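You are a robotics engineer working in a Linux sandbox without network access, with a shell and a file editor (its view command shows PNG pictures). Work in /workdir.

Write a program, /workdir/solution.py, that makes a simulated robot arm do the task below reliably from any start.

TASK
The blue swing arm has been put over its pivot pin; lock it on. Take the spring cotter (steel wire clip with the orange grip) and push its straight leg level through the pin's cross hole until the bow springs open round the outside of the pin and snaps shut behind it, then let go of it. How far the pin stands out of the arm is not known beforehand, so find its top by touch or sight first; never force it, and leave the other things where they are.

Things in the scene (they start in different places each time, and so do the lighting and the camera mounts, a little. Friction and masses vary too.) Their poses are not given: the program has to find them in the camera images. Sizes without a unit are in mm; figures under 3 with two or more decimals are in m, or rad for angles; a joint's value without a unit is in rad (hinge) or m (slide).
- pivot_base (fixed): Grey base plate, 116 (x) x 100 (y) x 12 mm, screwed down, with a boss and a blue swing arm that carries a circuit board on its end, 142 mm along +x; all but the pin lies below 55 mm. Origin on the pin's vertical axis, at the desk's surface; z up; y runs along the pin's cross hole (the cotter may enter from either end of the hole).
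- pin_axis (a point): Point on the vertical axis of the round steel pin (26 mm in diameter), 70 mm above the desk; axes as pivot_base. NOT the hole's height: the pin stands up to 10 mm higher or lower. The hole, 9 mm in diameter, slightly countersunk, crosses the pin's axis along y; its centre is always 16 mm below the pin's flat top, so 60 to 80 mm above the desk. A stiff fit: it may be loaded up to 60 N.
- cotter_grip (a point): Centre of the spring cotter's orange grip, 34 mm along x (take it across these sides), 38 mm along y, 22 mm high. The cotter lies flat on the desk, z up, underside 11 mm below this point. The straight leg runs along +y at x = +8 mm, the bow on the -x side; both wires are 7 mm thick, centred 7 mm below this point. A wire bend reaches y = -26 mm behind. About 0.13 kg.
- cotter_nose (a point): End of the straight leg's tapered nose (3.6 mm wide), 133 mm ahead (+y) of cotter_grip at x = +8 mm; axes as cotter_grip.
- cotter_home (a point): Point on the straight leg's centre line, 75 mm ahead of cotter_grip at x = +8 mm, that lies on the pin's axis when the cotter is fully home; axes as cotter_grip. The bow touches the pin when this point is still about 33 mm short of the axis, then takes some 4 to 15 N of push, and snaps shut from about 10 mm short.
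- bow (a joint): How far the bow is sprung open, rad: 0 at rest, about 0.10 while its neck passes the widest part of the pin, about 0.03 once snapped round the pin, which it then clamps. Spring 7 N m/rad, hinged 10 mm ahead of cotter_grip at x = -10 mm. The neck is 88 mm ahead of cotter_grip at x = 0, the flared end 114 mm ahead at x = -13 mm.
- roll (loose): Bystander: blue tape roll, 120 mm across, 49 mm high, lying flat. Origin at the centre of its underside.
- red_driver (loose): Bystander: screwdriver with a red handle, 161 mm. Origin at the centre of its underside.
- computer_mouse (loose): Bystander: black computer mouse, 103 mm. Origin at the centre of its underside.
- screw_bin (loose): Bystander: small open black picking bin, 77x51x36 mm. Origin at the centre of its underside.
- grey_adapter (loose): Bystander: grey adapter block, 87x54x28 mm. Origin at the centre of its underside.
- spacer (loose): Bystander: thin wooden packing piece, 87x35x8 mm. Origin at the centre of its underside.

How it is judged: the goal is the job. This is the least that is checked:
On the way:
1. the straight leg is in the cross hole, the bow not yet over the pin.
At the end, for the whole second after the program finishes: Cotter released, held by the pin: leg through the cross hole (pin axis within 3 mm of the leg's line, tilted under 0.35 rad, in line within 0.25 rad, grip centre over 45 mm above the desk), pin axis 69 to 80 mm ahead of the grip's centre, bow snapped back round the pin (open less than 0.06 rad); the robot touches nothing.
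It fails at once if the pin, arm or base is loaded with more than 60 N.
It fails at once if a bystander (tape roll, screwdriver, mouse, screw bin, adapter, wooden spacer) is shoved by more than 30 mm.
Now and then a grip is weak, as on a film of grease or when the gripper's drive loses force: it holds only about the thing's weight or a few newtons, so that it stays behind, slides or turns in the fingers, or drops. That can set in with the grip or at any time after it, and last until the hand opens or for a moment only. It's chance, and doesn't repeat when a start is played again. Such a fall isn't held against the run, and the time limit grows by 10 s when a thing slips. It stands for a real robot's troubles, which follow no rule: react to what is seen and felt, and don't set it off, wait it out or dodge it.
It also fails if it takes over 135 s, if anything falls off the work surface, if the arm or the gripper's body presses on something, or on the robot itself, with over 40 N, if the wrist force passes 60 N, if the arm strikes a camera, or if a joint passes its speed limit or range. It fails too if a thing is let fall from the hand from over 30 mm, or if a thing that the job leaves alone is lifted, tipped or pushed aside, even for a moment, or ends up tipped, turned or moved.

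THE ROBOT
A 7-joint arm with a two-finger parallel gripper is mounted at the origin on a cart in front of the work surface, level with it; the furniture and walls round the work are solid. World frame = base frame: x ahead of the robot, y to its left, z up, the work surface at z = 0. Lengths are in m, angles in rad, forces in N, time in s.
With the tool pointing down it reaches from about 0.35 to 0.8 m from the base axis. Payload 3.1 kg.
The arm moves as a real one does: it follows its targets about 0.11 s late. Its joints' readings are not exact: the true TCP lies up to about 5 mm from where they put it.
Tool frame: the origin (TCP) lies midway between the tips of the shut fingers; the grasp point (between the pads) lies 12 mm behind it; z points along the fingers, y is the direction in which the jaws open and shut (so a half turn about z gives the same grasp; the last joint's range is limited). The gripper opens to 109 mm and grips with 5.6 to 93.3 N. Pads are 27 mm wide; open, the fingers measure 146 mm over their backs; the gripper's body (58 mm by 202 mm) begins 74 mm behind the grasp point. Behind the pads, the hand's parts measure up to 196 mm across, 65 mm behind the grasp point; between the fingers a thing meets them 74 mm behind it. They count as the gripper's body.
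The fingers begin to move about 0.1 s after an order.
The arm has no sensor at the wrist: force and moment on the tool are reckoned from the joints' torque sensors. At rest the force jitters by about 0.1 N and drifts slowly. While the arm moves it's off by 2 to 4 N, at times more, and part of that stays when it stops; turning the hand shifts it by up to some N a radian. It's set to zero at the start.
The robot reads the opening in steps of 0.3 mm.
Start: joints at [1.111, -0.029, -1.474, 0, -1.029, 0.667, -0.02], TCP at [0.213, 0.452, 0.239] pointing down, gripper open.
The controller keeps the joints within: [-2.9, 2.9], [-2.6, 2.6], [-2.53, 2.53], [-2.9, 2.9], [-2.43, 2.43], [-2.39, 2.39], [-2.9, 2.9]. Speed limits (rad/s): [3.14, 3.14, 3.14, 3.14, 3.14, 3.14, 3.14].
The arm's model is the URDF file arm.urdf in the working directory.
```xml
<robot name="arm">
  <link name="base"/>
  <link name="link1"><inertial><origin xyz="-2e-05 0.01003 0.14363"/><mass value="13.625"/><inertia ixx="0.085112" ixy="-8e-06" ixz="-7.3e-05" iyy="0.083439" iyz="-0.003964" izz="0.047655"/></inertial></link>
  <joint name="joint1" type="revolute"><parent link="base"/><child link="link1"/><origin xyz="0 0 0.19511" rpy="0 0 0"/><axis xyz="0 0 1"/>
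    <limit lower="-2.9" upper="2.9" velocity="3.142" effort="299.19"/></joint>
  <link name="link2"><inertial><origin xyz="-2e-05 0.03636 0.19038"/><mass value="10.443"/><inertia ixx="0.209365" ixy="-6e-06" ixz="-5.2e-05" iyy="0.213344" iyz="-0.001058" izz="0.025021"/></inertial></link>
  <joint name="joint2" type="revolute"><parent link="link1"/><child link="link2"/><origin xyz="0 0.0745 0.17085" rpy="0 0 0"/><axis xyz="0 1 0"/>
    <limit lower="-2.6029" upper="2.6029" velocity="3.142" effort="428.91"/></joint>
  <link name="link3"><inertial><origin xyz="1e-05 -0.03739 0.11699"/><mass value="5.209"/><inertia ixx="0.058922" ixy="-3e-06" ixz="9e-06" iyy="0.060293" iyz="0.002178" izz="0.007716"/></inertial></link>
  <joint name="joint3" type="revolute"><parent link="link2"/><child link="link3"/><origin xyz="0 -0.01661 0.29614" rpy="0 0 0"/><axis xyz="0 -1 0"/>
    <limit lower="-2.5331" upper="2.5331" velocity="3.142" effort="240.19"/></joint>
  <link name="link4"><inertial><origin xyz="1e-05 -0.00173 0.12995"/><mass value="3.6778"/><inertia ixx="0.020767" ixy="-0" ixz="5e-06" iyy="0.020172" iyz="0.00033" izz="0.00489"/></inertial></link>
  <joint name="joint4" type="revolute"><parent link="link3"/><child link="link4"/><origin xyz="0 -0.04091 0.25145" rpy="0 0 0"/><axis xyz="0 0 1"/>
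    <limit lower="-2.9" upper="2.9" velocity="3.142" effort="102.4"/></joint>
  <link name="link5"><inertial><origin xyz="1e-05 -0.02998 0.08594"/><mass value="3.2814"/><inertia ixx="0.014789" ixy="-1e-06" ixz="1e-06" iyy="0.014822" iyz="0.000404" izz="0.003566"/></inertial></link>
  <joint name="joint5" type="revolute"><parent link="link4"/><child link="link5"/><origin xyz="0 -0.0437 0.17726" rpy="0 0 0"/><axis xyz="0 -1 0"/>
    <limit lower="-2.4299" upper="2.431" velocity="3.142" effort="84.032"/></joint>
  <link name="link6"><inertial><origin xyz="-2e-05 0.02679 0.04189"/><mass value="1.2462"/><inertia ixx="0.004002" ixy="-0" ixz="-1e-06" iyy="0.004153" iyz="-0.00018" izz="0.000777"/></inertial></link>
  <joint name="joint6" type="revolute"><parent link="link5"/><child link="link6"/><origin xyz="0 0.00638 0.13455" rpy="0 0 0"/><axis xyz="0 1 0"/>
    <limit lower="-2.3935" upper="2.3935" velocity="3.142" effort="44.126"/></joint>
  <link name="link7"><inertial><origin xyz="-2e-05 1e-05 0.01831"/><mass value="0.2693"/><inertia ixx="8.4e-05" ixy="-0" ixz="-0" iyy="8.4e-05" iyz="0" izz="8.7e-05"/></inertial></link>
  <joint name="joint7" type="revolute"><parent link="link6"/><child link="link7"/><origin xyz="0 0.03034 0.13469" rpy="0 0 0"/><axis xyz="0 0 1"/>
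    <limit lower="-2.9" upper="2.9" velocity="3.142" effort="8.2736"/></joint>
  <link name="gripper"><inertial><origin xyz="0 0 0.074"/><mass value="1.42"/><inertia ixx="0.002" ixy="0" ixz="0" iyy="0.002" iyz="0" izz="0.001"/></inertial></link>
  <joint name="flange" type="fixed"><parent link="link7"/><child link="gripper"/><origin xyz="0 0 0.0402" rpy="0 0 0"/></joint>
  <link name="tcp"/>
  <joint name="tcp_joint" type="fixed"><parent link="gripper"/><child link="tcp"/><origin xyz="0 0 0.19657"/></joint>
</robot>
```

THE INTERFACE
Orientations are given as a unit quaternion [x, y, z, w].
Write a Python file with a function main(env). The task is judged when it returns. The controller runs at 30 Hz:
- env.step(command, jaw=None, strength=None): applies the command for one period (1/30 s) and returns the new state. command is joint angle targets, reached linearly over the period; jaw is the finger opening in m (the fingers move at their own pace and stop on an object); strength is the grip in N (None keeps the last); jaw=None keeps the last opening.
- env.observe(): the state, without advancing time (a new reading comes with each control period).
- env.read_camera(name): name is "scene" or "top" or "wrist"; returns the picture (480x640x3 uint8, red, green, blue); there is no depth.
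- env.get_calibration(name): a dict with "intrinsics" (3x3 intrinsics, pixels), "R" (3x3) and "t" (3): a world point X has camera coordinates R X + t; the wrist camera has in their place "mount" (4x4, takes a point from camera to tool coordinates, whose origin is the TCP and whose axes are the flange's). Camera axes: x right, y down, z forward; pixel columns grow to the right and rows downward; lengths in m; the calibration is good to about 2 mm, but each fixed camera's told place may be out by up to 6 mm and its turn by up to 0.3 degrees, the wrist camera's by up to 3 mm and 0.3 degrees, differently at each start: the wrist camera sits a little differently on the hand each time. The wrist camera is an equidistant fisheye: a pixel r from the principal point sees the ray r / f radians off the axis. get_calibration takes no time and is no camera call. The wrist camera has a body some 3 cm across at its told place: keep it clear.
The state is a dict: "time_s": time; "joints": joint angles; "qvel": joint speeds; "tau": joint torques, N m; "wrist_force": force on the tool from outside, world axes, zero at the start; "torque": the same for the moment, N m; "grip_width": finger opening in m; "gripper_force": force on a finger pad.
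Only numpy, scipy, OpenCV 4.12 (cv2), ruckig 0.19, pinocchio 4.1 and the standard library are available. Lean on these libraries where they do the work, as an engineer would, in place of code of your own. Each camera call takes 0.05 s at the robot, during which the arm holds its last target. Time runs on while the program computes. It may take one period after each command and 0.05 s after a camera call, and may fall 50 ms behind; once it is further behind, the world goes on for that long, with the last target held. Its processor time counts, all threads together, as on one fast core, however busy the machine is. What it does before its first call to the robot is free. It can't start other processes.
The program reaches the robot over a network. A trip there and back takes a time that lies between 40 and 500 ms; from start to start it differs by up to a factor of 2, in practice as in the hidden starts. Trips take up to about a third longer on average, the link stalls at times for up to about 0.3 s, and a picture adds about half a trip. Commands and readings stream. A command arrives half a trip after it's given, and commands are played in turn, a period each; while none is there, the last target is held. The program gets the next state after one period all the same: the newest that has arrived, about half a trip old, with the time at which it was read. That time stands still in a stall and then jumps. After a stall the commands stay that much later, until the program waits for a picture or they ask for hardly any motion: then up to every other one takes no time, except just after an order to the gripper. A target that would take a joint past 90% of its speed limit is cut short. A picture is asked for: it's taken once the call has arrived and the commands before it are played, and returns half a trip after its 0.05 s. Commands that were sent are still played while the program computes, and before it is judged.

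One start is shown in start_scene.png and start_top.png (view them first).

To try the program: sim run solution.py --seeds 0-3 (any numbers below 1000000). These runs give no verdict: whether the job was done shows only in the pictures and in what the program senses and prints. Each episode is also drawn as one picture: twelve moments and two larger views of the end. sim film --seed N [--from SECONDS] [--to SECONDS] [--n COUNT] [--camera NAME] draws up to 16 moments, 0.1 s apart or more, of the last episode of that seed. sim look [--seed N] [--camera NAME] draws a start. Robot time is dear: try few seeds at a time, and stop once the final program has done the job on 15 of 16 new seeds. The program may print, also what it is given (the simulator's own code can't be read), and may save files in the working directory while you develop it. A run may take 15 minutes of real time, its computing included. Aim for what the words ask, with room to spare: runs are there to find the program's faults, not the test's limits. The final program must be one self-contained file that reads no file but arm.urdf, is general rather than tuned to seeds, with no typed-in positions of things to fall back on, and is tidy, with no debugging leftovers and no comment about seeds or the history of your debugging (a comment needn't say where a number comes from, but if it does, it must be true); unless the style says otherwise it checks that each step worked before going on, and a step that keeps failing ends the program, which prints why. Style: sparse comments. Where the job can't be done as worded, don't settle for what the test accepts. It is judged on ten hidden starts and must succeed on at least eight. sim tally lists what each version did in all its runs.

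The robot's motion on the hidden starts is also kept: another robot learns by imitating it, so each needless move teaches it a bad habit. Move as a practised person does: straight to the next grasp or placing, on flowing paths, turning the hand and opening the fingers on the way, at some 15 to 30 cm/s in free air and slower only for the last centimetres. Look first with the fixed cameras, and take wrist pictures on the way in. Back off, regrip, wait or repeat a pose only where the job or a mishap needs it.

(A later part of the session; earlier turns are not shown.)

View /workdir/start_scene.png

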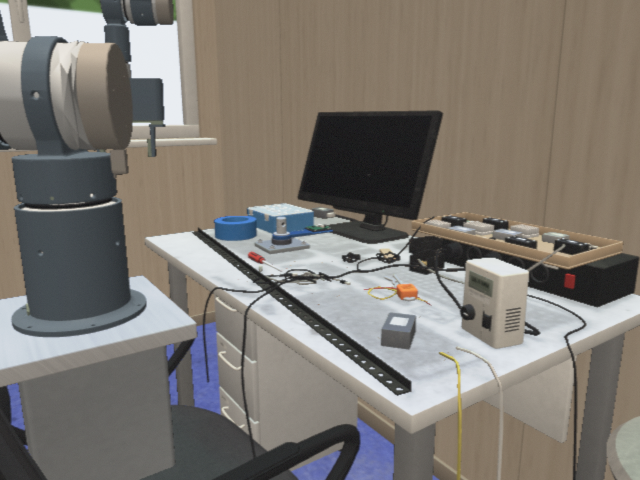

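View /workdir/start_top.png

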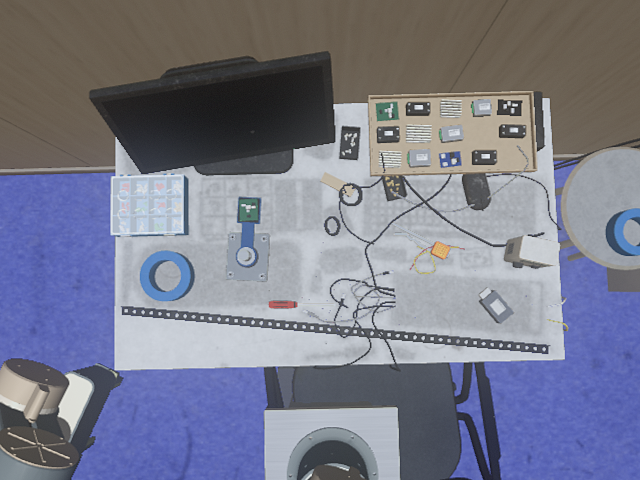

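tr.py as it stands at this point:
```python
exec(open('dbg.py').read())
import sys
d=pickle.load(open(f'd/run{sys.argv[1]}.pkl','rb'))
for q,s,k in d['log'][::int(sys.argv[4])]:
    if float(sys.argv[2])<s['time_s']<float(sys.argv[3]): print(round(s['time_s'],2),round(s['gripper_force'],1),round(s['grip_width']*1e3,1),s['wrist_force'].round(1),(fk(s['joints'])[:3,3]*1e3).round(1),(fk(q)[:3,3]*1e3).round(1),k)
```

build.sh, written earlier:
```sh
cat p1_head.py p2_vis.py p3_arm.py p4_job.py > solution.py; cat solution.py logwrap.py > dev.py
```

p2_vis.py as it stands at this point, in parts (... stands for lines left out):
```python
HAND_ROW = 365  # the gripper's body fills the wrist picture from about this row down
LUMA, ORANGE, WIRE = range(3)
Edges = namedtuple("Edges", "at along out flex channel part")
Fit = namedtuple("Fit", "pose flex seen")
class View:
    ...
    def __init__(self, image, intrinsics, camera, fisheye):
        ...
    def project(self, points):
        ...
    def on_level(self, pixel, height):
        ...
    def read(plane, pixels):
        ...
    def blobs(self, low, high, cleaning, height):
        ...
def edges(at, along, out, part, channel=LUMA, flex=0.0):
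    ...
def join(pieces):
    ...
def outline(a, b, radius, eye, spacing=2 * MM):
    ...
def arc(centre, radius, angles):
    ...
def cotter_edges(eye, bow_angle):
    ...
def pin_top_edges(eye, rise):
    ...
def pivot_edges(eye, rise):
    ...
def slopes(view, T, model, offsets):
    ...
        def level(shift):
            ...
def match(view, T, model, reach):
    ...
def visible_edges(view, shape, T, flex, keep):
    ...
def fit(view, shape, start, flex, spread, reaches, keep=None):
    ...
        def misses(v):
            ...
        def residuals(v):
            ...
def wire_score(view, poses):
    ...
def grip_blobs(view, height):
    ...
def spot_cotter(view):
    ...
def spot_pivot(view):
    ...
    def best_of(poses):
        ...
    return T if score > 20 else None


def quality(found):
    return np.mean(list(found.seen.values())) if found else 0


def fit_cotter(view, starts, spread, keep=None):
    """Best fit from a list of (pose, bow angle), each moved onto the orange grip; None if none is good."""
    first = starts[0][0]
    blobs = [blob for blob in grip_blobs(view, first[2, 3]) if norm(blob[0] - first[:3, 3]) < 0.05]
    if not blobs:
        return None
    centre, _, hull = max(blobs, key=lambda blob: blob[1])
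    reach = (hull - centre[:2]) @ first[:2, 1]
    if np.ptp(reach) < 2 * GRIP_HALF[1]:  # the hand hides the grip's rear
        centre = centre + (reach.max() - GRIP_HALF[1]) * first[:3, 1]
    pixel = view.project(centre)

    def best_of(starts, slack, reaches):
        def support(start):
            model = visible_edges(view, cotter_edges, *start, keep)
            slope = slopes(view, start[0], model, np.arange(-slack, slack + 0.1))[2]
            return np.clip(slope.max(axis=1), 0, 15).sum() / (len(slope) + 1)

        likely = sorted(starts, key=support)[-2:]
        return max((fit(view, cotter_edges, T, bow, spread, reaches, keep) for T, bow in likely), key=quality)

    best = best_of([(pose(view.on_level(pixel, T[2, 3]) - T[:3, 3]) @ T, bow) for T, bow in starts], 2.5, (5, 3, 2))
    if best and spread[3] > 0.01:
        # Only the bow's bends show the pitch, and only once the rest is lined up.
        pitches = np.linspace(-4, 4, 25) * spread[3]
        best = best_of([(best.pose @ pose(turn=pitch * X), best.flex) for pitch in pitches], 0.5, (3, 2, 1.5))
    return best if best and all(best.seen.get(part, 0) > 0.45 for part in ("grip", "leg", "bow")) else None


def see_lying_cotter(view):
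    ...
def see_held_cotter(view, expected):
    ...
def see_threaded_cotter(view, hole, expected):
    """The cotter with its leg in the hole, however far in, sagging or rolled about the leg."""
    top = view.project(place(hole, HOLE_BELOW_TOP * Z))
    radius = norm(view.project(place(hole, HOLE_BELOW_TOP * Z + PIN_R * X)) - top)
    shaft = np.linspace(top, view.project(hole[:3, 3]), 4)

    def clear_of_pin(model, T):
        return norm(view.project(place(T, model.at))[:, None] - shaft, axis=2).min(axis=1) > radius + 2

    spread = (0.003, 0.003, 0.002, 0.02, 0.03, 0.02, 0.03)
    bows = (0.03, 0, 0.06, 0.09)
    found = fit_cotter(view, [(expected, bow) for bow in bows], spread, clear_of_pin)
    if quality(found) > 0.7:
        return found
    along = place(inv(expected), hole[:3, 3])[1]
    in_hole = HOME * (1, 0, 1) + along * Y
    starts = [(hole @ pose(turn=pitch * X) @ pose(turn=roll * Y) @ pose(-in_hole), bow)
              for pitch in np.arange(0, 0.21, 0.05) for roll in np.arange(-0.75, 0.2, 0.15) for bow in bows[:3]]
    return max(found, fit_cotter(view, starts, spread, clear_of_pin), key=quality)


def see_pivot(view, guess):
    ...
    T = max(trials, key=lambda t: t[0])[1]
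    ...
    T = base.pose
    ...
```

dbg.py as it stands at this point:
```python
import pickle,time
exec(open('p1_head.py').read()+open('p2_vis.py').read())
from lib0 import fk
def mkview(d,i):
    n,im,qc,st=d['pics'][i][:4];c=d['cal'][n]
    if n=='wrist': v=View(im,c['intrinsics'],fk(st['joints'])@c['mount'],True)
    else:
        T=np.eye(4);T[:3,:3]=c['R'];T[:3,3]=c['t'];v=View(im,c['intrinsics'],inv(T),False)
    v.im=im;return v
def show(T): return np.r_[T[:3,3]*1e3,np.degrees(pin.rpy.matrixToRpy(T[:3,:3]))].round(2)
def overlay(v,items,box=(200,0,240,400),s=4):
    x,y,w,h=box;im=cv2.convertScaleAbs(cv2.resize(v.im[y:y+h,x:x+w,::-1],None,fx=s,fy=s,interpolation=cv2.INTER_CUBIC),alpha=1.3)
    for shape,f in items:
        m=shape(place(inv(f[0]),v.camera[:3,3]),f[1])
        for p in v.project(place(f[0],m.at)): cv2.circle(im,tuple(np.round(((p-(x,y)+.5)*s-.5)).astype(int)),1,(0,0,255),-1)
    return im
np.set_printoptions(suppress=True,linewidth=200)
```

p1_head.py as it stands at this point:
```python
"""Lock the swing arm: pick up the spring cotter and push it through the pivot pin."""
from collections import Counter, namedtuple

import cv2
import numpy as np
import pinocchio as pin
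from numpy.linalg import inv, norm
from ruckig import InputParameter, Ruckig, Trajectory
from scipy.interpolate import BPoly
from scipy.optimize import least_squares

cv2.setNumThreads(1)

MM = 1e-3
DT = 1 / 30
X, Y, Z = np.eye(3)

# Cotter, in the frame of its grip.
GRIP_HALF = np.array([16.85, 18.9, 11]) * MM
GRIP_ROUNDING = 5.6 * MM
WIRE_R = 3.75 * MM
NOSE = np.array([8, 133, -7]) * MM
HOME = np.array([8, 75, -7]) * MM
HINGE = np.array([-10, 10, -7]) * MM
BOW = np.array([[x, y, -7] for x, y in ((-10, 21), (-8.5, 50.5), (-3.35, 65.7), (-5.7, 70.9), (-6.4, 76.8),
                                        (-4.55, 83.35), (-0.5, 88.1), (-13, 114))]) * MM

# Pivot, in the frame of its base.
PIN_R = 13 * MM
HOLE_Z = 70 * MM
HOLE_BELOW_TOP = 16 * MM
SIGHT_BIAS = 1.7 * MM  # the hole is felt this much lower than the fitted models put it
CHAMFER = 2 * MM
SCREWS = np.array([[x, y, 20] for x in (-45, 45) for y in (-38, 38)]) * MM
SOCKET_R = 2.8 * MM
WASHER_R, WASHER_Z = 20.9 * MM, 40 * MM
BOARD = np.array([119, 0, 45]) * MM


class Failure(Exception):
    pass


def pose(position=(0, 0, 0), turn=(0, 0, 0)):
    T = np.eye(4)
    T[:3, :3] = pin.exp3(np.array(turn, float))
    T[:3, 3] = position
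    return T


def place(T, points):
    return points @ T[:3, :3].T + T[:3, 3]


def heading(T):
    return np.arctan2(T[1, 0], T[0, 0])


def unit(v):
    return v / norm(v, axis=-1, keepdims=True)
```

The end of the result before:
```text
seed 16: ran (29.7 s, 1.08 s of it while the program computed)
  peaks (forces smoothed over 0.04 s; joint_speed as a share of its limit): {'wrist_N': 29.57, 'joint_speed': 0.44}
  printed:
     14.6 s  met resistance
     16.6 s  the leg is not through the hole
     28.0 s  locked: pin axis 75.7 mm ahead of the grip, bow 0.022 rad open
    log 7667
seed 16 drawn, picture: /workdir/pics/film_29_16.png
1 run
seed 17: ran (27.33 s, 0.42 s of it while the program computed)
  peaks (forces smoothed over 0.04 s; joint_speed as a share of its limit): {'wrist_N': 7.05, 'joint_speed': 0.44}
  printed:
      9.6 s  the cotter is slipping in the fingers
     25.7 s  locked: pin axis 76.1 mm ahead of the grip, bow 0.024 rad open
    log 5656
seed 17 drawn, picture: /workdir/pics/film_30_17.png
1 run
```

```bash
cd /workdir; python3 replay.py 7667 5656| sed 's/np.float64//;s/array//g';python3 tr.py 7667 10.2 17 5; cat p4_job.py
```

```text
7667 1 5.0 lie  [ 521.94 -291.53   12.34    0.06    0.04   19.27] [0.9  1.   0.82] 0.04
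7667 2 10.0 held [-0.25  0.14 -0.84  0.01  0.16 -0.05] (([529.76, 134.55,  60.55,  -7.05]), (-7.7), ([1.  , 1.  , 0.29, 0.96])) 60 [0.84 1.   0.98] 0.17
7667 3 16.6 thr  None None None None 0.44
7667 4 19.8 held [-0.24  0.3  -1.03  0.12  0.2  -0.47] (([530.45, 133.39,  61.08,  -7.11]), (-7.6), ([1.  , 1.  , 0.29, 1.  ])) 60 [0.88 1.   0.89] 0.16
7667 5 25.4 thr  [-0.9 57.9 -0.5] [-0.16  0.3  -0.  ] 0.02 [0.47 1.   0.82] 0.12
7667 6 28.0 thr  [-0.7 57.4 -0.7] [ 4.13 -8.08 -0.96] 0.022 [0.63 1.   0.87] 0.13
5656 1 4.9 lie  [ 484.94 -248.03   13.71    0.07    0.1     3.8 ] [0.83 0.95 0.94] 0.03
5656 2 9.6 held [-0.29  0.42 -1.05  0.16 -0.04  0.01] (([547.21, 107.49,  76.83,  -6.26]), (6.0), ([0.96, 1.  , 0.71, 0.98])) 60 [0.85 1.   0.99] 0.17
5656 3 13.1 lie  [ 482.81 -249.14   13.06    0.01    0.2     3.55] [0.81 0.95 0.96] 0.03
5656 4 17.3 held [-0.1   0.39  0.78 -0.08 -0.17 -0.27] (([547.2 , 107.47,  76.9 ,  -6.24]), (6.1), ([0.96, 1.  , 0.75, 0.96])) 60 [0.88 0.95 0.99] 0.16
5656 5 23.0 thr  [-0.5 57.7  0.2] [ 0.04 -0.22 -0.05] 0.02 [0.89 0.81 1.  ] 0.12
5656 6 25.7 thr  [ 0.  56.9  0.6] [ 5.01 -3.8  -1.19] 0.024 [0.88 1.   0.98] 0.14
10.22 60.0 33.6 [ 0.   0.4 -1.3] [494.6 -35.2  83.3] [494.6 -35.2  83.3] {}
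10.38 60.0 33.6 [-0.1  0.4 -1.3] [494.6 -35.2  83.3] [495.  -34.7  82.2] {}
10.55 60.0 33.6 [ 0.   0.6 -1.3] [494.6 -35.2  83.3] [496.4 -33.3  78.7] {}
10.72 60.0 33.6 [ 0.2  0.6 -1.1] [494.6 -35.2  83.3] [498.7 -30.5  73. ] {}
10.88 60.0 33.6 [-0.4  0.7 -0.7] [494.6 -34.8  82.9] [501.3 -26.7  66.7] {}
11.05 60.0 33.6 [-1.   1.1 -1. ] [495.4 -33.7  80.3] [503.5 -22.2  61.9] {}
11.22 60.0 33.6 [ 0.7  1.  -1.9] [497.3 -31.3  74.8] [504.7 -18.3  59.8] {}
11.38 60.0 33.6 [ 0.7  1.7 -2.7] [499.8 -27.7  68.3] [505.2 -15.5  59.4] {}
11.55 60.0 33.6 [ 0.4  0.9 -2. ] [502.4 -23.5  62.9] [505.5 -12.8  59.4] {}
11.72 60.0 33.6 [ 0.   0.7 -2.9] [504.8 -19.7  60.6] [505.9 -10.2  59.4] {}
11.88 60.0 33.6 [ 0.9  0.2 -3. ] [505.4 -16.6  59.7] [506.2  -7.5  59.4] {}
12.05 60.0 33.6 [-0.3  0.3 -2.6] [505.  -13.7  58.8] [506.5  -4.9  59.4] {}
12.22 60.0 33.6 [-0.3  0.9 -2.2] [505.7 -11.1  59.2] [506.9  -2.2  59.4] {}
12.38 60.0 33.6 [-1.4 -2.1 -1.7] [506.4  -9.5  59.2] [507.2   0.4  59.4] {}
12.55 60.0 33.6 [-2.5 -6.7 -1. ] [507.1  -8.1  59. ] [507.5   3.   59.4] {}
12.72 60.0 33.6 [ -4.1 -11.   -0.6] [507.5  -6.8  58.8] [507.8   5.9  59.4] {}
12.88 60.0 33.6 [ -3.1 -12.2  -2.2] [508.8  -5.7  58.4] [508.2   9.9  59.4] {}
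13.05 60.0 33.6 [ 4.7 -5.7 -2.8] [513.   -1.9  59.6] [508.8  15.   59.4] {}
13.22 60.0 33.6 [ 6.7 -7.2 -1.1] [515.3  -0.4  60. ] [509.4  20.3  59.4] {}
13.38 60.0 33.6 [ 7.8 -6.7 -1.9] [516.5   2.5  60. ] [509.9  25.6  59.4] {}
13.55 60.1 33.6 [10.  -9.9 -1.5] [518.5   5.4  59.7] [510.5  30.9  59.4] {}
13.72 60.1 33.6 [ 10.2 -12.8  -1.1] [520.7   9.7  60.1] [511.1  36.2  59.4] {}
13.88 60.1 33.6 [ 10.9 -10.8  -2.3] [521.8  15.3  60.3] [511.7  41.5  59.4] {}
14.05 60.1 33.6 [ 10.5 -14.5  -1.2] [522.7  19.8  60.1] [512.2  46.8  59.4] {}
14.22 60.1 33.6 [  9.5 -16.4  -1.2] [523.4  24.1  59.9] [512.8  52.1  59.4] {}
14.38 60.0 33.6 [  7.9 -19.8  -1.9] [524.1  28.2  59.6] [513.3  56.7  59.4] {}
14.55 60.0 33.6 [  6.  -24.   -1.9] [524.9  32.   59.3] [513.6  59.7  59.4] {}
14.72 60.0 33.6 [  3.7 -29.   -1.1] [525.5  35.5  58.8] [513.8  59.7  59.4] {}
14.88 60.0 33.6 [ 10.5 -16.1  -2.4] [526.2  43.8  59.5] [514.9  56.7  59.4] {}
15.05 60.1 33.6 [15.2 -3.8 -3. ] [527.3  52.2  61.2] [517.6  49.2  59.3] {}
15.22 60.1 33.6 [16.8 -0.  -3.2] [527.8  54.9  61.8] [520.9  40.   59.3] {}
15.38 60.1 33.6 [17.5  2.6 -4.5] [527.8  55.1  61.9] [523.6  32.8  59.2] {}
15.55 60.1 33.6 [18.8 17.7 -8.1] [526.9  54.4  62.2] [524.6  30.   59.2] {}
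15.72 60.1 33.6 [15.6 23.8 -2.4] [526.5  51.1  63.4] [524.6  29.8  59.2] {}
15.88 60.0 33.6 [ 1.1 -0.6  0.3] [525.6  38.   61.5] [524.6  29.8  59.2] {}

# ---------------------------------------------------------------- the job

# The hand leans back from the cotter, so that the wrist camera sees both the nose and the pin.
LEAN = 0.5
PAD_OFFSET = 1.8 * MM  # on average the wrist camera sees a gripped thing this far off centre
GRASP = pose(PAD_OFFSET * X, LEAN * X) @ pose(turn=np.pi * unit(X - Y))
MAX_SWING = 1.1
WIDE, OPEN, SHUT = 0.07, 0.05, 0.027
GRIP_FORCE = 60

# Stations of the nose along the hole, from the pin's axis.
STANDOFF, MOUTH, ENTERED, SEATED = -0.037, -0.019, 0.0, NOSE[1] - HOME[1]
PLAY = 0.9 * MM
ENTRY_LOAD, PUSH_LOAD = 9, 26
TRIES, DEADLINE = 7, 115


def hand_for(cotter):
    """The grasp on the desk. The hand turns no further than the last joint's range allows."""
    swing = heading(cotter) - np.arctan2(cotter[1, 3], cotter[0, 3])
    return cotter @ pose(turn=min(MAX_SWING - swing, 0) * Z) @ GRASP


class Job:
    """Each step returns the next one."""

    def __init__(self, env):
        self.arm = Arm(env)
        self.start = self.arm.target
        self.cotter = self.pivot = self.hole = self.held = self.picked_at = self.top_sighting = self.bow = None

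    def run(self):
        step, runs = self.survey, Counter()
        while step:
            runs[step] += 1
            if runs[step] > (3 if step == self.survey else TRIES) or self.arm.state["time_s"] > DEADLINE:
                raise Failure(f"no progress at the step '{step.__name__}'")
            step = step()

    def note(self, text):
        print(f"{self.arm.state['time_s']:5.1f} s  {text}")

    def holding(self):
        return SHUT + 0.002 < self.arm.state["grip_width"] < 0.042

    def firm(self):
        return self.holding() and self.arm.state["gripper_force"] > 0.6 * GRIP_FORCE

    def hand_at(self, station, side=0.0):
        return self.hole @ pose(station * Y + side * X - NOSE) @ inv(self.held)

    def locate_hole(self, view):
        found = see_pivot(view, self.pivot)
        if found:
            self.pivot = found.pose
            self.hole = pose(place(found.pose, (HOLE_Z + found.flex - SIGHT_BIAS) * Z), heading(found.pose) * Z)
        return found

    def survey(self):
        view = self.arm.look("top")
        self.cotter = spot_cotter(view)
        if self.hole is None:
            self.pivot, self.top_sighting = spot_pivot(view), self.cotter
        if self.cotter is None or self.pivot is None:
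            self.note("the top camera does not show the cotter and the pivot")
            return self.survey
        return self.approach

    def approach(self):
        goal = hand_for(self.cotter) @ pose(-0.07 * Z)
        here = self.arm.target
        self.arm.glide(goal, 0.3, via=[here[:3, 3] + 0.06 * Z] if here[2, 3] < 0.05 else [], jaw=WIDE)
        return self.pick

    def pick(self):
        arm = self.arm
        view = arm.look()
        found = see_lying_cotter(view)
        if not found:
            if self.hole is not None:
                self.cotter = self.hole @ pose(SEATED / 2 * Y - NOSE)
                if self.depth(view) is not None:
                    return self.regrip
            self.note("the cotter is not in the wrist camera's view")
            arm.glide(self.start, 0.3, via=[arm.target[:3, 3] + 0.2 * Z])
            return self.survey
        self.cotter = found.pose
        if self.hole is None:
            # The top camera's error is much the same for both things.
            self.pivot[:3, 3] += self.cotter[:3, 3] - self.top_sighting[:3, 3]
            self.hole = self.pivot @ pose((HOLE_Z + 0.005) * Z)
        self.picked_at = hand_for(self.cotter)
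        miss = inv(self.picked_at) @ arm.target
        leeway = 0.006 - 0.25 * min(miss[2, 3], 0)
        if abs(miss[1, 3]) > leeway or norm(pin.log3(miss[:3, :3])) > 15 * leeway:
            return self.approach
        self.held = inv(GRASP)
        return self.carry if self.grasp(self.picked_at) else self.pick

    def grasp(self, hand):
        arm = self.arm
        height = place(inv(hand), arm.target[:3, 3])[2]
        arm.glide(hand, 0.14, via=[place(hand, height / 2 * Z)], jaw=OPEN)
        arm.step(jaw=SHUT, strength=GRIP_FORCE)
        arm.wait(2, lambda: arm.state["grip_width"] < 0.036)
        if arm.wait(0.3, self.firm):
            return True
        self.note("no firm grip")
        self.let_go()
        return False

    def let_go(self):
        self.arm.step(jaw=OPEN)
        self.arm.wait(0.3)

    def carry(self):
        arm, goal = self.arm, self.hand_at(STANDOFF)
        via = np.array([arm.target[:3, 3] + 0.06 * Z, goal[:3, 3] - 0.04 * self.hole[:3, 1]])
        if place(inv(self.hole) @ self.cotter, NOSE)[1] > STANDOFF:
            via += 0.03 * Z
            via[0] -= 0.08 * pose(turn=heading(self.cotter) * Z)[:3, 1]
        if arm.glide(goal, 0.22, via, alarm=lambda: not self.firm()):
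            return self.aim
        if not self.holding():
            return self.follow_fall(arm.actual @ self.held)
        self.note("the grip has gone weak")
        return self.set_down

    def follow_fall(self, last_pose):
        self.note("the cotter slipped out of the fingers")
        self.cotter = pose((*last_pose[:2, 3], GRIP_HALF[2]), heading(last_pose) * Z)
        self.arm.glide(hand_for(self.cotter) @ pose(-0.11 * Z), 0.25, jaw=WIDE)
        return self.pick

    def aim(self):
        """Measure nose and hole in one picture; if the cotter has turned, level it and see that it stays."""
        arm = self.arm
        for allowed in (0.16, 0.02):
            view = arm.look()
            expected = arm.actual @ self.held
            if not self.holding():
                return self.follow_fall(expected)
            found = see_held_cotter(view, expected)
            moved = inv(expected) @ found.pose if found else None
            if not found or not self.firm() or norm(moved[1:3, 3]) > 0.008 or abs(moved[2, 1]) > allowed:
                self.note("the cotter is slipping in the fingers")
                return self.set_down
            self.held = self.held @ moved
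            if not self.locate_hole(view):
                self.note("the pin is not clear in the picture")
                arm.glide(pose(0.015 * Z) @ self.hand_at(STANDOFF), 0.1)
                return self.aim
            if abs(moved[2, 1]) <= 0.02:
                return self.thread
            arm.glide(self.hand_at(MOUTH - 0.005), 0.08)

    def set_down(self):
        """Return the cotter to where it lay, stopping high enough to clear it if it has already slid out."""
        arm = self.arm
        low = pose(0.015 * Z) @ self.picked_at
        via = [(*low[:2, 3], max(arm.target[2, 3], low[2, 3]))]
        if not arm.glide(low, 0.15, via, alarm=lambda: not self.holding()):
            return self.follow_fall(arm.actual @ self.held)
        self.let_go()
        return self.pick

    def stroke(self, goal, speed, limit, rest, **how):
        """Advance under a force limit; on meeting it, take the load off again."""
        arm = self.arm

        def blocked():
            return norm(arm.state["wrist_force"] - rest) > limit

        if arm.glide(goal, speed, alarm=lambda: blocked() or not self.holding(), **how):
            return True
        if self.holding():
            self.note("met resistance")
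            arm.glide(pose(-0.003 * self.hole[:3, 1]) @ arm.actual, 0.1)
        return False

    def thread(self):
        arm, rest = self.arm, self.arm.state["wrist_force"]
        mouth = self.hand_at(MOUTH)
        lead = (mouth[:3, 3] - arm.target[:3, 3]) @ self.hole[:3, 1] / 2
        if (self.stroke(mouth, 0.05, ENTRY_LOAD, rest, via=[mouth[:3, 3] - lead * self.hole[:3, 1]], end_speed=0.016)
                and self.stroke(self.hand_at(ENTERED), 0.016, ENTRY_LOAD, rest, end_speed=0.016)):
            self.stroke(self.hand_at(SEATED, -PLAY), 0.032, PUSH_LOAD, rest)
        return self.inspect

    def depth(self, view):
        """How far the nose is past the pin's axis, or None if the leg is not in the hole."""
        found = see_threaded_cotter(view, self.hole, self.cotter)
        if not found:
            return None
        offset = NOSE - place(inv(found.pose), self.hole[:3, 3])
        if offset[1] < (0.008 if self.holding() else -PIN_R) or norm(offset[::2]) > 0.006:
            return None
        self.cotter, self.bow = found.pose, found.flex
        return offset[1]

    def seated(self, depth):
        return depth is not None and abs(depth - SEATED) < 0.0035 and self.bow < 0.06

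    def inspect(self):
        arm = self.arm
        self.cotter = arm.target @ self.held
        depth = self.depth(arm.look())
        if self.seated(depth):
            return self.release
        if depth is None and not self.holding():
            return self.follow_fall(self.hole @ pose(MOUTH * Y - NOSE))
        if depth is None:
            self.note("the leg is not through the hole")
            arm.glide(self.hand_at(STANDOFF), 0.06)
            return self.aim
        self.note("the cotter is not home")
        if self.firm() and norm((arm.actual @ self.held - self.cotter)[:3, 3]) < 0.003:
            return self.push
        self.let_go()
        arm.glide(self.cotter @ inv(self.held) @ pose(-0.03 * Z), 0.12)
        return self.regrip

    def regrip(self):
        """Take a fresh hold of the cotter where it hangs in the pin."""
        depth = self.depth(self.arm.look())
        if self.seated(depth):
            return self.release
        if depth is None:
            return self.follow_fall(self.hole @ pose(MOUTH * Y - NOSE))
        if not self.grasp(self.cotter @ inv(self.held)):
            return self.regrip
        self.arm.glide(self.hand_at(depth), 0.04)
        return self.push

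    def push(self):
        self.stroke(self.hand_at(SEATED, -PLAY), 0.025, PUSH_LOAD, self.arm.state["wrist_force"])
        return self.inspect

    def release(self):
        self.let_go()
        self.arm.glide(self.cotter @ inv(self.held) @ pose(-0.06 * Z), 0.15)
        depth = self.depth(self.arm.look())
        if not self.seated(depth):
            self.note("the cotter did not stay home")
            return self.regrip
        self.note(f"locked: pin axis {(NOSE[1] - depth) / MM:.1f} mm ahead of the grip, bow {self.bow:.3f} rad open")


def main(env):
    try:
        Job(env).run()
    except Failure as reason:
        print("Giving up:", reason)
```

```bash
cd /workdir; python3 - <<'E'
s=open('p4_job.py').read()
a=s.index("    def stroke");b=s.index("        if arm.glide(goal, speed, alarm")
s=s[:a]+'''    def stroke(self, goal, speed, rest, **how):
        """Advance under a force limit, a low one until the bow is due; on meeting it, take the load off again."""
        arm = self.arm

        def blocked():
            station = place(inv(self.hole) @ arm.actual @ self.held, NOSE)[1]
            return norm(arm.state["wrist_force"] - rest) > (ENTRY_LOAD if station < BOW_DUE else PUSH_LOAD)

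'''+s[b:]
s=s.replace("ENTRY_LOAD, rest","rest").replace("PUSH_LOAD, rest)","rest)").replace("0.025, PUSH_LOAD, self","0.025, self")
s=s.replace("STANDOFF, MOUTH, ENTERED, SEATED = -0.037, -0.019, 0.0, NOSE[1] - HOME[1]\nPLAY = 0.9 * MM\nENTRY_LOAD, PUSH_LOAD = 9, 26","STANDOFF, MOUTH, ENTERED, BOW_DUE = -0.037, -0.019, 0.0, 0.02\nSEATED = NOSE[1] - HOME[1]\nPLAY = 0.9 * MM  # the bow draws the leg this far to its side of the hole\nENTRY_LOAD, PUSH_LOAD = 8, 26")
open('p4_job.py','w').write(s)
s=open('p2_vis.py').read()
s=s.replace("def fit_cotter(view, starts, spread, keep=None):","def fit_cotter(view, starts, spread, keep=None, least=0.45):").replace('get(part, 0) > 0.45 for','get(part, 0) > least for')
s=s.replace("spread, clear_of_pin)","spread, clear_of_pin, 0.25)").replace("    return max(found, fit_cotter(view, starts, spread, clear_of_pin, 0.25), key=quality)","    found = max(found, fit_cotter(view, starts, spread, clear_of_pin, 0.25), key=quality)\n    return found if quality(found) > 0.55 else None")
open('p2_vis.py','w').write(s)
h=open('p1_head.py').read()
h=h.replace("# Cotter, in the frame of its grip.","# Cotter, in the frame of its grip; outlines as the wrist camera sees them.");open('p1_head.py','w').write(h)
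E
sh build.sh; python3 replay.py 7667 7707 3097 6781 1396 2084| grep thr; (cat dev.py; tail -6 fa.py) > fc.py; sim run fc.py --seeds 16
```

```text
7667 3 16.6 thr  None None None None 0.43
7667 5 25.4 thr  [-0.9 57.9 -0.5] [-0.16  0.3  -0.  ] 0.02 [0.47 1.   0.82] 0.11
7667 6 28.0 thr  [-0.7 57.4 -0.7] [ 4.13 -8.08 -0.96] 0.022 [0.63 1.   0.87] 0.13
7707 3 15.8 thr  [ 0.5 34.6  0.5] [ 2.5   0.24 -0.87] 0.041 [0.76 0.92 0.69] 0.13
7707 4 18.4 thr  [ 0.3 34.6  1.4] [ 5.44  0.99 -1.  ] 0.04 [0.69 1.   0.72] 0.13
7707 5 24.0 thr  [ 1.  34.1  0.6] [ 8.86 -1.88 -1.7 ] 0.048 [0.65 0.9  0.63] 0.47
7707 6 27.0 thr  [-0.  35.9  0.1] [ 5.72 -2.21 -0.92] 0.048 [0.71 1.   0.67] 0.14
7707 7 32.5 thr  [ 0.3 56.8 -0.2] [-0.51  1.2  -0.49] 0.019 [0.6  1.   0.77] 0.12
7707 8 35.2 thr  [ 0.7 56.5  0.5] [ 4.72 -4.82 -0.97] 0.023 [0.67 1.   0.85] 0.13
3097 3 13.3 thr  None None None None 0.52
3097 6 26.0 thr  [ 0.  57.4 -0.7] [-0.29  0.65 -0.27] 0.02 [0.57 1.   0.85] 0.12
3097 7 28.6 thr  [ 0.3 56.6 -0. ] [ 4.24 -7.56 -1.27] 0.023 [0.77 1.   0.9 ] 0.13
6781 7 26.4 thr  [-0.5 57.8 -0.5] [-0.19 -0.68 -0.06] 0.018 [0.66 1.   0.72] 0.12
6781 8 29.1 thr  [-0.1 57.4 -1. ] [ 3.92 -5.28 -1.16] 0.024 [0.7  1.   0.68] 0.13
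1396 5 22.6 thr  [-0.2 57.7 -0.2] [-0.01  0.94 -0.26] 0.02 [0.84 0.75 0.93] 0.13
1396 6 25.1 thr  [ 0.1 57.   0.6] [ 4.67 -4.72 -1.17] 0.026 [0.81 1.   1.  ] 0.14
2084 3 14.6 thr  None None None None 0.0
2084 7 28.9 thr  [-0.7 57.7 -0.4] [-0.32 -0.16  0.04] 0.019 [0.72 1.   0.8 ] 0.14
2084 8 31.5 thr  [-0.4 57.6 -0.1] [ 4.44 -5.15 -0.78] 0.025 [0.79 1.   0.8 ] 0.14
seed 16: ran (26.49 s, 0.8 s of it while the program computed)
  peaks (forces smoothed over 0.04 s; joint_speed as a share of its limit): {'wrist_N': 13.74, 'joint_speed': 0.44}
  printed:
     12.6 s  met resistance
     14.4 s  the leg is not through the hole
     24.8 s  locked: pin axis 75.8 mm ahead of the grip, bow 0.021 rad open
    log 7667
seed 16 drawn, picture: /workdir/pics/film_31_16.png
1 run
```

```bash
cd /workdir; cat p1_head.py p2_vis.py p3_arm.py; awk 'length>118' solution.py; wc -l solution.py
```

```text
"""Lock the swing arm: pick up the spring cotter and push it through the pivot pin."""
from collections import Counter, namedtuple

import cv2
import numpy as np
import pinocchio as pin
from numpy.linalg import inv, norm
from ruckig import InputParameter, Ruckig, Trajectory
from scipy.interpolate import BPoly
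from scipy.optimize import least_squares

cv2.setNumThreads(1)

MM = 1e-3
DT = 1 / 30
X, Y, Z = np.eye(3)

# Cotter, in the frame of its grip; outlines as the wrist camera sees them.
GRIP_HALF = np.array([16.85, 18.9, 11]) * MM
GRIP_ROUNDING = 5.6 * MM
WIRE_R = 3.75 * MM
NOSE = np.array([8, 133, -7]) * MM
HOME = np.array([8, 75, -7]) * MM
HINGE = np.array([-10, 10, -7]) * MM
BOW = np.array([[x, y, -7] for x, y in ((-10, 21), (-8.5, 50.5), (-3.35, 65.7), (-5.7, 70.9), (-6.4, 76.8),
                                        (-4.55, 83.35), (-0.5, 88.1), (-13, 114))]) * MM

# Pivot, in the frame of its base.
PIN_R = 13 * MM
HOLE_Z = 70 * MM
HOLE_BELOW_TOP = 16 * MM
SIGHT_BIAS = 1.7 * MM  # the hole is felt this much lower than the fitted models put it
CHAMFER = 2 * MM
SCREWS = np.array([[x, y, 20] for x in (-45, 45) for y in (-38, 38)]) * MM
SOCKET_R = 2.8 * MM
WASHER_R, WASHER_Z = 20.9 * MM, 40 * MM
BOARD = np.array([119, 0, 45]) * MM


class Failure(Exception):
    pass


def pose(position=(0, 0, 0), turn=(0, 0, 0)):
    T = np.eye(4)
    T[:3, :3] = pin.exp3(np.array(turn, float))
    T[:3, 3] = position
    return T


def place(T, points):
    return points @ T[:3, :3].T + T[:3, 3]


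def heading(T):
    return np.arctan2(T[1, 0], T[0, 0])


def unit(v):
    return v / norm(v, axis=-1, keepdims=True)


# ---------------------------------------------------------------- seeing

HAND_ROW = 365  # the gripper's body fills the wrist picture from about this row down
LUMA, ORANGE, WIRE = range(3)
Edges = namedtuple("Edges", "at along out flex channel part")
Fit = namedtuple("Fit", "pose flex seen")


class View:
    """A picture with the pose and lens of its camera."""

    def __init__(self, image, intrinsics, camera, fisheye):
        self.focal, self.centre = intrinsics[0, 0], intrinsics[:2, 2]
        self.camera, self.from_world, self.fisheye = camera, inv(camera), fisheye
        desk = np.percentile(image[100:340:4, 160:480:4].reshape(-1, 3), 70, axis=0)
        rgb = cv2.transform(image.astype(np.float32), np.diag(140 / desk))
        self.hsv = cv2.cvtColor(cv2.convertScaleAbs(rgb), cv2.COLOR_RGB2HSV)
        red, green, blue = cv2.split(rgb)
        self.luma = (red + green + blue) / 3
        self.orange, self.blue = red - blue, blue - red

    def project(self, points):
        p = place(self.from_world, points)
        r = np.maximum(np.hypot(p[..., 0], p[..., 1]), 1e-9)
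        scale = np.arctan2(r, p[..., 2]) / r if self.fisheye else 1 / p[..., 2]
        return self.centre + self.focal * scale[..., None] * p[..., :2]

    def on_level(self, pixel, height):
        xy = (np.asarray(pixel) - self.centre) / self.focal
        r = norm(xy) + 1e-9
        ray = self.camera[:3, :3] @ np.append(xy, r / np.tan(r) if self.fisheye else 1)
        return self.camera[:3, 3] + ray * (height - self.camera[2, 3]) / ray[2]

    @staticmethod
    def read(plane, pixels):
        grid = pixels.astype(np.float32).reshape(len(pixels), -1, 2)
        values = cv2.remap(plane, grid, None, cv2.INTER_LINEAR, borderMode=cv2.BORDER_REPLICATE)
        return values.reshape(pixels.shape[:-1])

    def blobs(self, low, high, cleaning, height):
        """Patches of one colour as (centre, area, outline) on a level plane."""
        size = int(self.focal * 8 * MM / self.camera[2, 3]) | 1
        mask = cv2.morphologyEx(cv2.inRange(self.hsv, low, high), cleaning, np.ones((size, size)))
        found = []
        for outline in cv2.findContours(mask, cv2.RETR_EXTERNAL, cv2.CHAIN_APPROX_SIMPLE)[0]:
            if cv2.contourArea(outline) > 40:
                hull = np.float32([self.on_level(p, height)[:2] for p in cv2.convexHull(outline)[:, 0]])
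                m = cv2.moments(hull / MM)
                centre = np.array([m["m10"] / m["m00"] * MM, m["m01"] / m["m00"] * MM, height])
                found.append((centre, m["m00"] * MM ** 2, hull))
        return found


def edges(at, along, out, part, channel=LUMA, flex=0.0):
    """Model edge points; `out` points to the brighter side, `flex` is their motion per unit of flex."""
    vectors = [np.broadcast_to(v, at.shape) for v in (at, along, out, flex)]
    return Edges(*vectors, np.full(len(at), channel), np.full(len(at), part))


def join(pieces):
    return Edges(*(np.concatenate(field) for field in zip(*pieces)))


def outline(a, b, radius, eye, spacing=2 * MM):
    """Points, direction and outward normals of a cylinder's two visible borders."""
    n = max(1, int(norm(b - a) / spacing))
    axis = a + (np.arange(n)[:, None] + 0.5) / n * (b - a)
    side = unit(np.cross(b - a, eye - a))
    normals = np.repeat([side, -side], n, axis=0)
    return np.tile(axis, (2, 1)) + radius * normals, unit(b - a), normals


def arc(centre, radius, angles):
    radial = np.c_[np.cos(angles), np.sin(angles), 0 * angles]
    return centre + radius * radial, np.cross(Z, radial), radial


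def cotter_edges(eye, bow_angle):
    pieces = [edges(*outline(NOSE - 112 * MM * Y, NOSE - 12 * MM * Y, WIRE_R, eye), "leg", WIRE)]
    bow = place(pose(HINGE, bow_angle * Z), BOW - HINGE)
    for a, b in zip(bow, bow[1:]):
        trim = unit(b - a) * MM
        at, along, out = outline(a + trim, b - trim, WIRE_R, eye, 1.2 * MM)
        pieces.append(edges(at, along, out, "bow", WIRE, flex=np.cross(Z, at - HINGE)))
    sight = unit(bow[-1] - eye)
    side = unit(np.cross(bow[-1] - bow[-2], sight))
    angles = np.linspace(0.3, np.pi - 0.3, 10)[:, None]
    out = np.cos(angles) * side + np.sin(angles) * np.cross(sight, side)
    at = bow[-1] + WIRE_R * out
    pieces.append(edges(at, np.cross(sight, out), out, "bow", WIRE, flex=np.cross(Z, at - HINGE)))
    core = GRIP_HALF - GRIP_ROUNDING
    for axis in (0, 1):
        for signs in ((1, 1), (1, -1), (-1, 1), (-1, -1)):
            corner = np.insert(signs, axis, 0)
            half = np.eye(3)[axis] * core
            at, along, out = outline(corner * core - half, corner * core + half, GRIP_ROUNDING, eye, 1.5 * MM)
            shown = (out * corner >= -1e-6).all(axis=1)
            pieces.append(edges(at[shown], along, -out[shown], "grip", ORANGE))
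    return join(pieces)


def pin_top_edges(eye, rise):
    near = np.arctan2(eye[1], eye[0]) + np.linspace(-1.2, 1.2, 24)
    top = HOLE_Z + HOLE_BELOW_TOP + rise
    rims = (arc(top * Z, PIN_R - CHAMFER, near), arc((top - CHAMFER) * Z, PIN_R, near))
    return join([edges(at, along, -out, part, flex=Z) for (at, along, out), part in zip(rims, ("top", "rim"))])


def pivot_edges(eye, rise):
    near = np.arctan2(eye[1], eye[0]) + np.linspace(-1, 1, 24)
    ring = np.linspace(0, 2 * np.pi, 16, endpoint=False)
    at, along, out = arc(WASHER_Z * Z, WASHER_R, 1.7 * near - 0.7 * near.mean())
    pieces = [pin_top_edges(eye, rise), edges(at, along, -out, "washer"),
              edges(*arc(WASHER_Z * Z, PIN_R, near), "washer")]
    return join(pieces + [edges(*arc(screw, SOCKET_R, ring), "screws") for screw in SCREWS])


def slopes(view, T, model, offsets):
    """Pixel, image normal and the brightness slope at offsets along it, for each edge point."""
    pixel, ahead, beside = (view.project(place(T, model.at + 1e-4 * d)) for d in (0, model.along, model.out))
    normal = unit(ahead - pixel)[:, ::-1] * (1, -1)
    normal *= np.sign(np.sum(normal * (beside - pixel), axis=1))[:, None]
    slope = np.zeros((len(pixel), len(offsets)))
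    for channel in np.unique(model.channel):
        rows = model.channel == channel

        def level(shift):
            line = pixel[rows, None] + normal[rows, None] * (offsets[:, None] + shift)
            return view.read(view.orange if channel == ORANGE else view.luma, line)

        slope[rows] = level(0.75) - level(-0.75)
        if channel == WIRE:
            # A wire's dark border shows against a light ground; against a dark one its light middle does.
            dark_ground = level(-3) - np.maximum(level(1), level(3)) > 20
            slope[rows] = np.where(dark_ground, level(-1.6) - level(-0.1), slope[rows])
    return pixel, normal, slope


def match(view, T, model, reach):
    """The image edge next to each model point, as a normal, a distance along it and a weight."""
    offsets = np.arange(-reach, reach + 0.1, 0.25)
    pixel, normal, slope = slopes(view, T, model, offsets)
    best = np.argmax(slope * (1 - 0.4 * (offsets / reach) ** 2), axis=1)
    peak = slope[np.arange(len(best)), best]
    crest = np.clip(slope - 0.6 * peak[:, None], 0, None) * (abs(offsets - offsets[best, None]) <= 1)
    shift = crest @ offsets / (crest.sum(axis=1) + 1e-9)
    weight = np.clip((peak - 5) / 12, 0, 1) * (abs(offsets[best]) < reach - 0.1)
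    return normal, np.sum(normal * pixel, axis=1) + shift, weight


def visible_edges(view, shape, T, flex, keep):
    model = shape(place(inv(T), view.camera[:3, 3]), flex)
    kept = (view.project(place(T, model.at))[:, 1] < HAND_ROW) & (keep(model, T) if keep else True)
    return Edges(*(field[kept] for field in model))


def fit(view, shape, start, flex, spread, reaches, keep=None):
    """Refine a pose and one shape value (flex) on image edges; `spread` is the prior's deviation."""
    v = np.zeros(7)
    for reach in reaches:
        T = start @ pose(v[:3], v[3:6])
        model = visible_edges(view, shape, T, flex + v[6], keep)
        if len(model.at) < 20:
            return None
        normal, distance, weight = match(view, T, model, reach)
        rest = model.at - v[6] * model.flex

        def misses(v):
            pixel = view.project(place(start @ pose(v[:3], v[3:6]), rest + v[6] * model.flex))
            return np.sum(normal * pixel, axis=1) - distance

        def residuals(v):
            e = misses(v) / (0.25 * reach)
            return np.r_[0.7 * weight * np.sign(e) * np.sqrt(np.log1p(e * e)), v / spread]

        v = least_squares(residuals, v, x_scale=spread, ftol=1e-3, max_nfev=8).x
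    good = (weight > 0.2) & (abs(misses(v)) < 0.8)
    seen = {str(part): float(good[model.part == part].mean()) for part in np.unique(model.part)}
    return Fit(start @ pose(v[:3], v[3:6]), flex + v[6], seen)


def wire_score(view, poses):
    """How much the picture looks like the cotter's wires, bluish with dark borders, for each pose."""
    bow = np.c_[np.interp(np.arange(24, 114, 4) * MM, BOW[:, 1], BOW[:, 0]), np.arange(24, 114, 4) * MM]
    leg = np.c_[np.full(25, NOSE[0]), np.linspace(24, 124, 25) * MM]
    spine = np.c_[np.r_[leg, bow], np.full(len(leg) + len(bow), NOSE[2])]
    points = (spine[:, None] + np.outer([-5.5, -3, 0, 3, 5.5], X) * MM).reshape(-1, 3)
    world = points @ poses[:, :3, :3].transpose(0, 2, 1) + poses[:, None, :3, 3]
    pixels = view.project(world)
    luma, blue = (view.read(plane, pixels).reshape(len(poses), -1, 5).T for plane in (view.luma, view.blue))
    shaded = np.clip(luma[2] - np.maximum(luma[1], luma[3]), -5, 10)
    bluish = np.clip(blue[2] - np.maximum(blue[0], blue[4]), -2, 4)
    return (0.3 * shaded + bluish).mean(axis=0)


def grip_blobs(view, height):
    return view.blobs((4, 100, 80), (24, 255, 255), cv2.MORPH_OPEN, height)


def spot_cotter(view):
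    """Rough pose of the cotter lying on the desk, or None."""
    best, best_score = None, -np.inf
    for centre, area, _ in grip_blobs(view, 0.018):
        if not (6e-4 < area < 26e-4 and 0.3 < norm(centre[:2]) < 0.8):
            continue
        centre[2] = GRIP_HALF[2]
        turned = np.array([pose(centre, yaw * Z) for yaw in np.arange(-np.pi, np.pi, 0.025)])
        poses = np.concatenate([turned @ pose(dx * MM * X) for dx in (-1.5, 0, 1.5)])
        score = wire_score(view, poses)
        if score.max() > best_score:
            best, best_score = poses[score.argmax()], score.max()
    return best


def spot_pivot(view):
    """Rough pose of the pivot from its green board, blue arm and bare washer, or None."""
    ring = np.linspace(0, 2 * np.pi, 24, endpoint=False)
    arm = np.array([[x, y, 0] for x in range(32, 85, 6) for y in (-10, 0, 10, -21, 21)]) * MM
    points = np.r_[arc(0, WASHER_R + 2 * MM, ring)[0], arc(0, WASHER_R - 5 * MM, ring)[0], arm] + WASHER_Z * Z
    sign = np.r_[np.ones(24), -np.ones(24), np.where(abs(arm[:, 1]) < 0.015, 1, -1)]
    blue = np.clip(view.blue, 0, 60)

    def best_of(poses):
        poses = np.array(poses)
        world = points @ poses[:, :3, :3].transpose(0, 2, 1) + poses[:, None, :3, 3]
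        score = view.read(blue, view.project(world)) @ sign / np.sum(sign > 0)
        return score.max(), poses[score.argmax()]

    found = []
    for centre, area, _ in view.blobs((50, 55, 25), (94, 255, 255), cv2.MORPH_CLOSE, BOARD[2]):
        if 6e-4 < area < 50e-4 and norm(centre[:2]) < 0.9:
            T = best_of([pose(centre, yaw * Z) @ pose(-BOARD) for yaw in np.arange(-np.pi, np.pi, 0.03)])[1]
            steps = np.arange(-4, 5)
            found.append(best_of([T @ pose((x * MM, y * MM, 0), a * Z)
                                  for x in 1.5 * steps for y in steps for a in 0.02 * steps[2:-2]]))
    score, T = max(found, key=lambda f: f[0], default=(0, None))
    return T if score > 20 else None


def quality(found):
    return np.mean(list(found.seen.values())) if found else 0


def fit_cotter(view, starts, spread, keep=None, least=0.45):
    """Best fit from a list of (pose, bow angle), each moved onto the orange grip; None if none is good."""
    first = starts[0][0]
    blobs = [blob for blob in grip_blobs(view, first[2, 3]) if norm(blob[0] - first[:3, 3]) < 0.05]
    if not blobs:
        return None
    centre, _, hull = max(blobs, key=lambda blob: blob[1])
    reach = (hull - centre[:2]) @ first[:2, 1]
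    if np.ptp(reach) < 2 * GRIP_HALF[1]:  # the hand hides the grip's rear
        centre = centre + (reach.max() - GRIP_HALF[1]) * first[:3, 1]
    pixel = view.project(centre)

    def best_of(starts, slack, reaches):
        def support(start):
            model = visible_edges(view, cotter_edges, *start, keep)
            slope = slopes(view, start[0], model, np.arange(-slack, slack + 0.1))[2]
            return np.clip(slope.max(axis=1), 0, 15).sum() / (len(slope) + 1)

        likely = sorted(starts, key=support)[-2:]
        return max((fit(view, cotter_edges, T, bow, spread, reaches, keep) for T, bow in likely), key=quality)

    best = best_of([(pose(view.on_level(pixel, T[2, 3]) - T[:3, 3]) @ T, bow) for T, bow in starts], 2.5, (5, 3, 2))
    if best and spread[3] > 0.01:
        # Only the bow's bends show the pitch, and only once the rest is lined up.
        pitches = np.linspace(-4, 4, 25) * spread[3]
        best = best_of([(best.pose @ pose(turn=pitch * X), best.flex) for pitch in pitches], 0.5, (3, 2, 1.5))
    return best if best and all(best.seen.get(part, 0) > least for part in ("grip", "leg", "bow")) else None


def see_lying_cotter(view):
    """The cotter flat on the desk or, failing that, propped on something."""
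    rough = spot_cotter(view)
    if rough is None:
        return None
    flat = fit_cotter(view, [(rough, 0)], (0.005, 0.005, 0.005, 0.006, 0.006, 0.05, 1e-4))
    if flat and min(flat.seen.values()) > 0.65:
        return flat
    propped = [(rough @ pose(turn=(pitch, 0, yaw)), 0) for pitch in (0, 0.1, 0.2, 0.3) for yaw in (0, -0.03, 0.03)]
    return max(flat, fit_cotter(view, propped, (0.005, 0.005, 0.005, 0.05, 0.05, 0.05, 1e-4)), key=quality)


def see_held_cotter(view, expected):
    starts = [(expected @ pose(turn=(pitch, 0, yaw)), 0) for pitch in (0, -0.12) for yaw in np.linspace(-0.04, 0.04, 5)]
    return fit_cotter(view, starts, (0.003, 0.003, 0.0015, 0.045, 0.006, 0.02, 1e-4))


def see_threaded_cotter(view, hole, expected):
    """The cotter with its leg in the hole, however far in, sagging or rolled about the leg."""
    top = view.project(place(hole, HOLE_BELOW_TOP * Z))
    radius = norm(view.project(place(hole, HOLE_BELOW_TOP * Z + PIN_R * X)) - top)
    shaft = np.linspace(top, view.project(hole[:3, 3]), 4)

    def clear_of_pin(model, T):
        return norm(view.project(place(T, model.at))[:, None] - shaft, axis=2).min(axis=1) > radius + 2

    spread = (0.003, 0.003, 0.002, 0.02, 0.03, 0.02, 0.03)
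    bows = (0.03, 0, 0.06, 0.09)
    found = fit_cotter(view, [(expected, bow) for bow in bows], spread, clear_of_pin, 0.25)
    if quality(found) > 0.7:
        return found
    along = place(inv(expected), hole[:3, 3])[1]
    in_hole = HOME * (1, 0, 1) + along * Y
    starts = [(hole @ pose(turn=pitch * X) @ pose(turn=roll * Y) @ pose(-in_hole), bow)
              for pitch in np.arange(0, 0.21, 0.05) for roll in np.arange(-0.75, 0.2, 0.15) for bow in bows[:3]]
    found = max(found, fit_cotter(view, starts, spread, clear_of_pin, 0.25), key=quality)
    return found if quality(found) > 0.55 else None


def see_pivot(view, guess):
    """Place the pivot by its four dark screw sockets, then find the pin's top; flex is the pin's rise."""
    dark = cv2.GaussianBlur(view.luma, (0, 0), 5) - cv2.GaussianBlur(view.luma, (0, 0), 2)
    dark = np.clip(dark, -10, 30)
    steps = np.arange(-20, 20.1, 1) * MM
    shifts = np.stack(np.meshgrid(steps, steps, 0), axis=-1).reshape(-1, 1, 3)
    trials = []
    for yaw in np.arange(-0.08, 0.081, 0.02):
        for dz in (-4 * MM, 0, 4 * MM):
            T = guess @ pose(dz * Z, yaw * Z)
            score = view.read(dark, view.project(place(T, SCREWS + shifts))).sum(axis=1)
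            trials.append((score.max(), T @ pose(shifts[score.argmax(), 0])))
    T = max(trials, key=lambda t: t[0])[1]
    spread = (0.005, 0.005, 0.005, 0.006, 0.006, 0.03, 0.003)
    base = fit(view, pivot_edges, T, 0, spread, (3, 2), keep=lambda model, _: ~model.flex.any(axis=1))
    if not base:
        return None
    T = base.pose
    eye = place(inv(T), view.camera[:3, 3])
    rises = np.arange(-12, 12.1, 0.5) * MM
    model = join([pin_top_edges(eye, rise) for rise in rises])
    # The chamfer's lower rim shows in any light, its upper one only in some.
    strength = np.clip(slopes(view, T, model, np.zeros(1))[2][:, 0], 0, np.where(model.part == "rim", 30, 8))
    score = strength.reshape(len(rises), -1).mean(axis=1)
    found = fit(view, pivot_edges, T, rises[score.argmax()], spread, (2, 1.5))
    return found if found and all(found.seen.get(part, 0) > 0.6 for part in ("screws", "rim")) else None


# ---------------------------------------------------------------- moving

TURN_RATE = 1.0
BRAKING = 1.0


class Arm:
    def __init__(self, env):
        self.env = env
        self.model = pin.buildModelFromUrdf("arm.urdf")
        self.data = self.model.createData()
        self.tcp = self.model.getFrameId("tcp")
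        self.limits = self.model.upperPositionLimit - 0.03
        self.state = env.observe()
        self.q = np.array(self.state["joints"])
        self.rate = 0.0

    def fk(self, q):
        pin.framesForwardKinematics(self.model, self.data, q)
        return self.data.oMf[self.tcp].homogeneous.copy()

    @property
    def target(self):
        return self.fk(self.q)

    @property
    def actual(self):
        return self.fk(self.state["joints"])

    def ik(self, T, q):
        for _ in range(3):
            now = self.fk(q)
            error = np.r_[T[:3, 3] - now[:3, 3], pin.log3(T[:3, :3] @ now[:3, :3].T)]
            J = pin.computeFrameJacobian(self.model, self.data, q, self.tcp, pin.LOCAL_WORLD_ALIGNED)
            q = q + J.T @ np.linalg.solve(J @ J.T + 1e-6 * np.eye(6), error)
        if (abs(q) > self.limits).any() or norm(self.fk(q)[:3, 3] - T[:3, 3]) > MM:
            raise Failure("a pose is out of the arm's reach")
        return q

    def step(self, q=None, **grip):
        if q is not None:
            self.q = q
        self.state = self.env.step(self.q, **grip)

    def wait(self, seconds, until=lambda: False):
        for _ in range(round(seconds / DT)):
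            if until():
                return True
            self.step()
        return until()

    def glide(self, goal, speed, via=(), end_speed=0.0, alarm=lambda: False, **grip):
        """Follow a Bezier curve to the goal. If the alarm goes, brake on the curve and return False."""
        start = self.target
        curve = BPoly(np.array([start[:3, 3], *via, goal[:3, 3]])[:, None], [0, 1])
        turn = pin.log3(goal[:3, :3] @ start[:3, :3].T)
        u = np.linspace(0, 1, 200)
        run = np.r_[0, np.cumsum(norm(np.diff(curve(u), axis=0), axis=1) + 1e-9)]
        length = max(run[-1], norm(turn) * speed / TURN_RATE)

        plan, profile = InputParameter(1), Trajectory(1)
        plan.current_velocity, plan.target_velocity = [self.rate], [end_speed]
        plan.target_position, plan.max_velocity = [length], [speed]
        plan.max_acceleration, plan.max_jerk = [2.5 * speed], [8 * speed]
        Ruckig(1).calculate(plan, profile)

        def advance(distance):
            share = min(distance / length, 1)
            T = pose(turn=share * turn) @ start
            T[:3, 3] = curve(np.interp(share * run[-1], run, u))
            self.step(self.ik(T, self.q), **grip)
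            grip.clear()

        self.rate = 0.0
        for t in np.arange(DT, profile.duration + (0 if end_speed else DT), DT):
            (distance,), (rate,), _ = profile.at_time(min(t, profile.duration))
            advance(distance)
            if alarm():
                while (rate := rate - BRAKING * DT) > 0:
                    distance += rate * DT
                    advance(distance)
                return False
        self.rate = end_speed
        return True

    def look(self, name="wrist"):
        if name == "wrist":
            self.wait(0.2)
        image, lens = self.env.read_camera(name), self.env.get_calibration(name)
        self.state = self.env.observe()
        if name == "wrist":
            return View(image, lens["intrinsics"], self.actual @ lens["mount"], True)
        world_to_camera = pose(lens["t"])
        world_to_camera[:3, :3] = lens["R"]
        return View(image, lens["intrinsics"], inv(world_to_camera), False)

    starts = [(expected @ pose(turn=(pitch, 0, yaw)), 0) for pitch in (0, -0.12) for yaw in np.linspace(-0.04, 0.04, 5)]
753 solution.py
```

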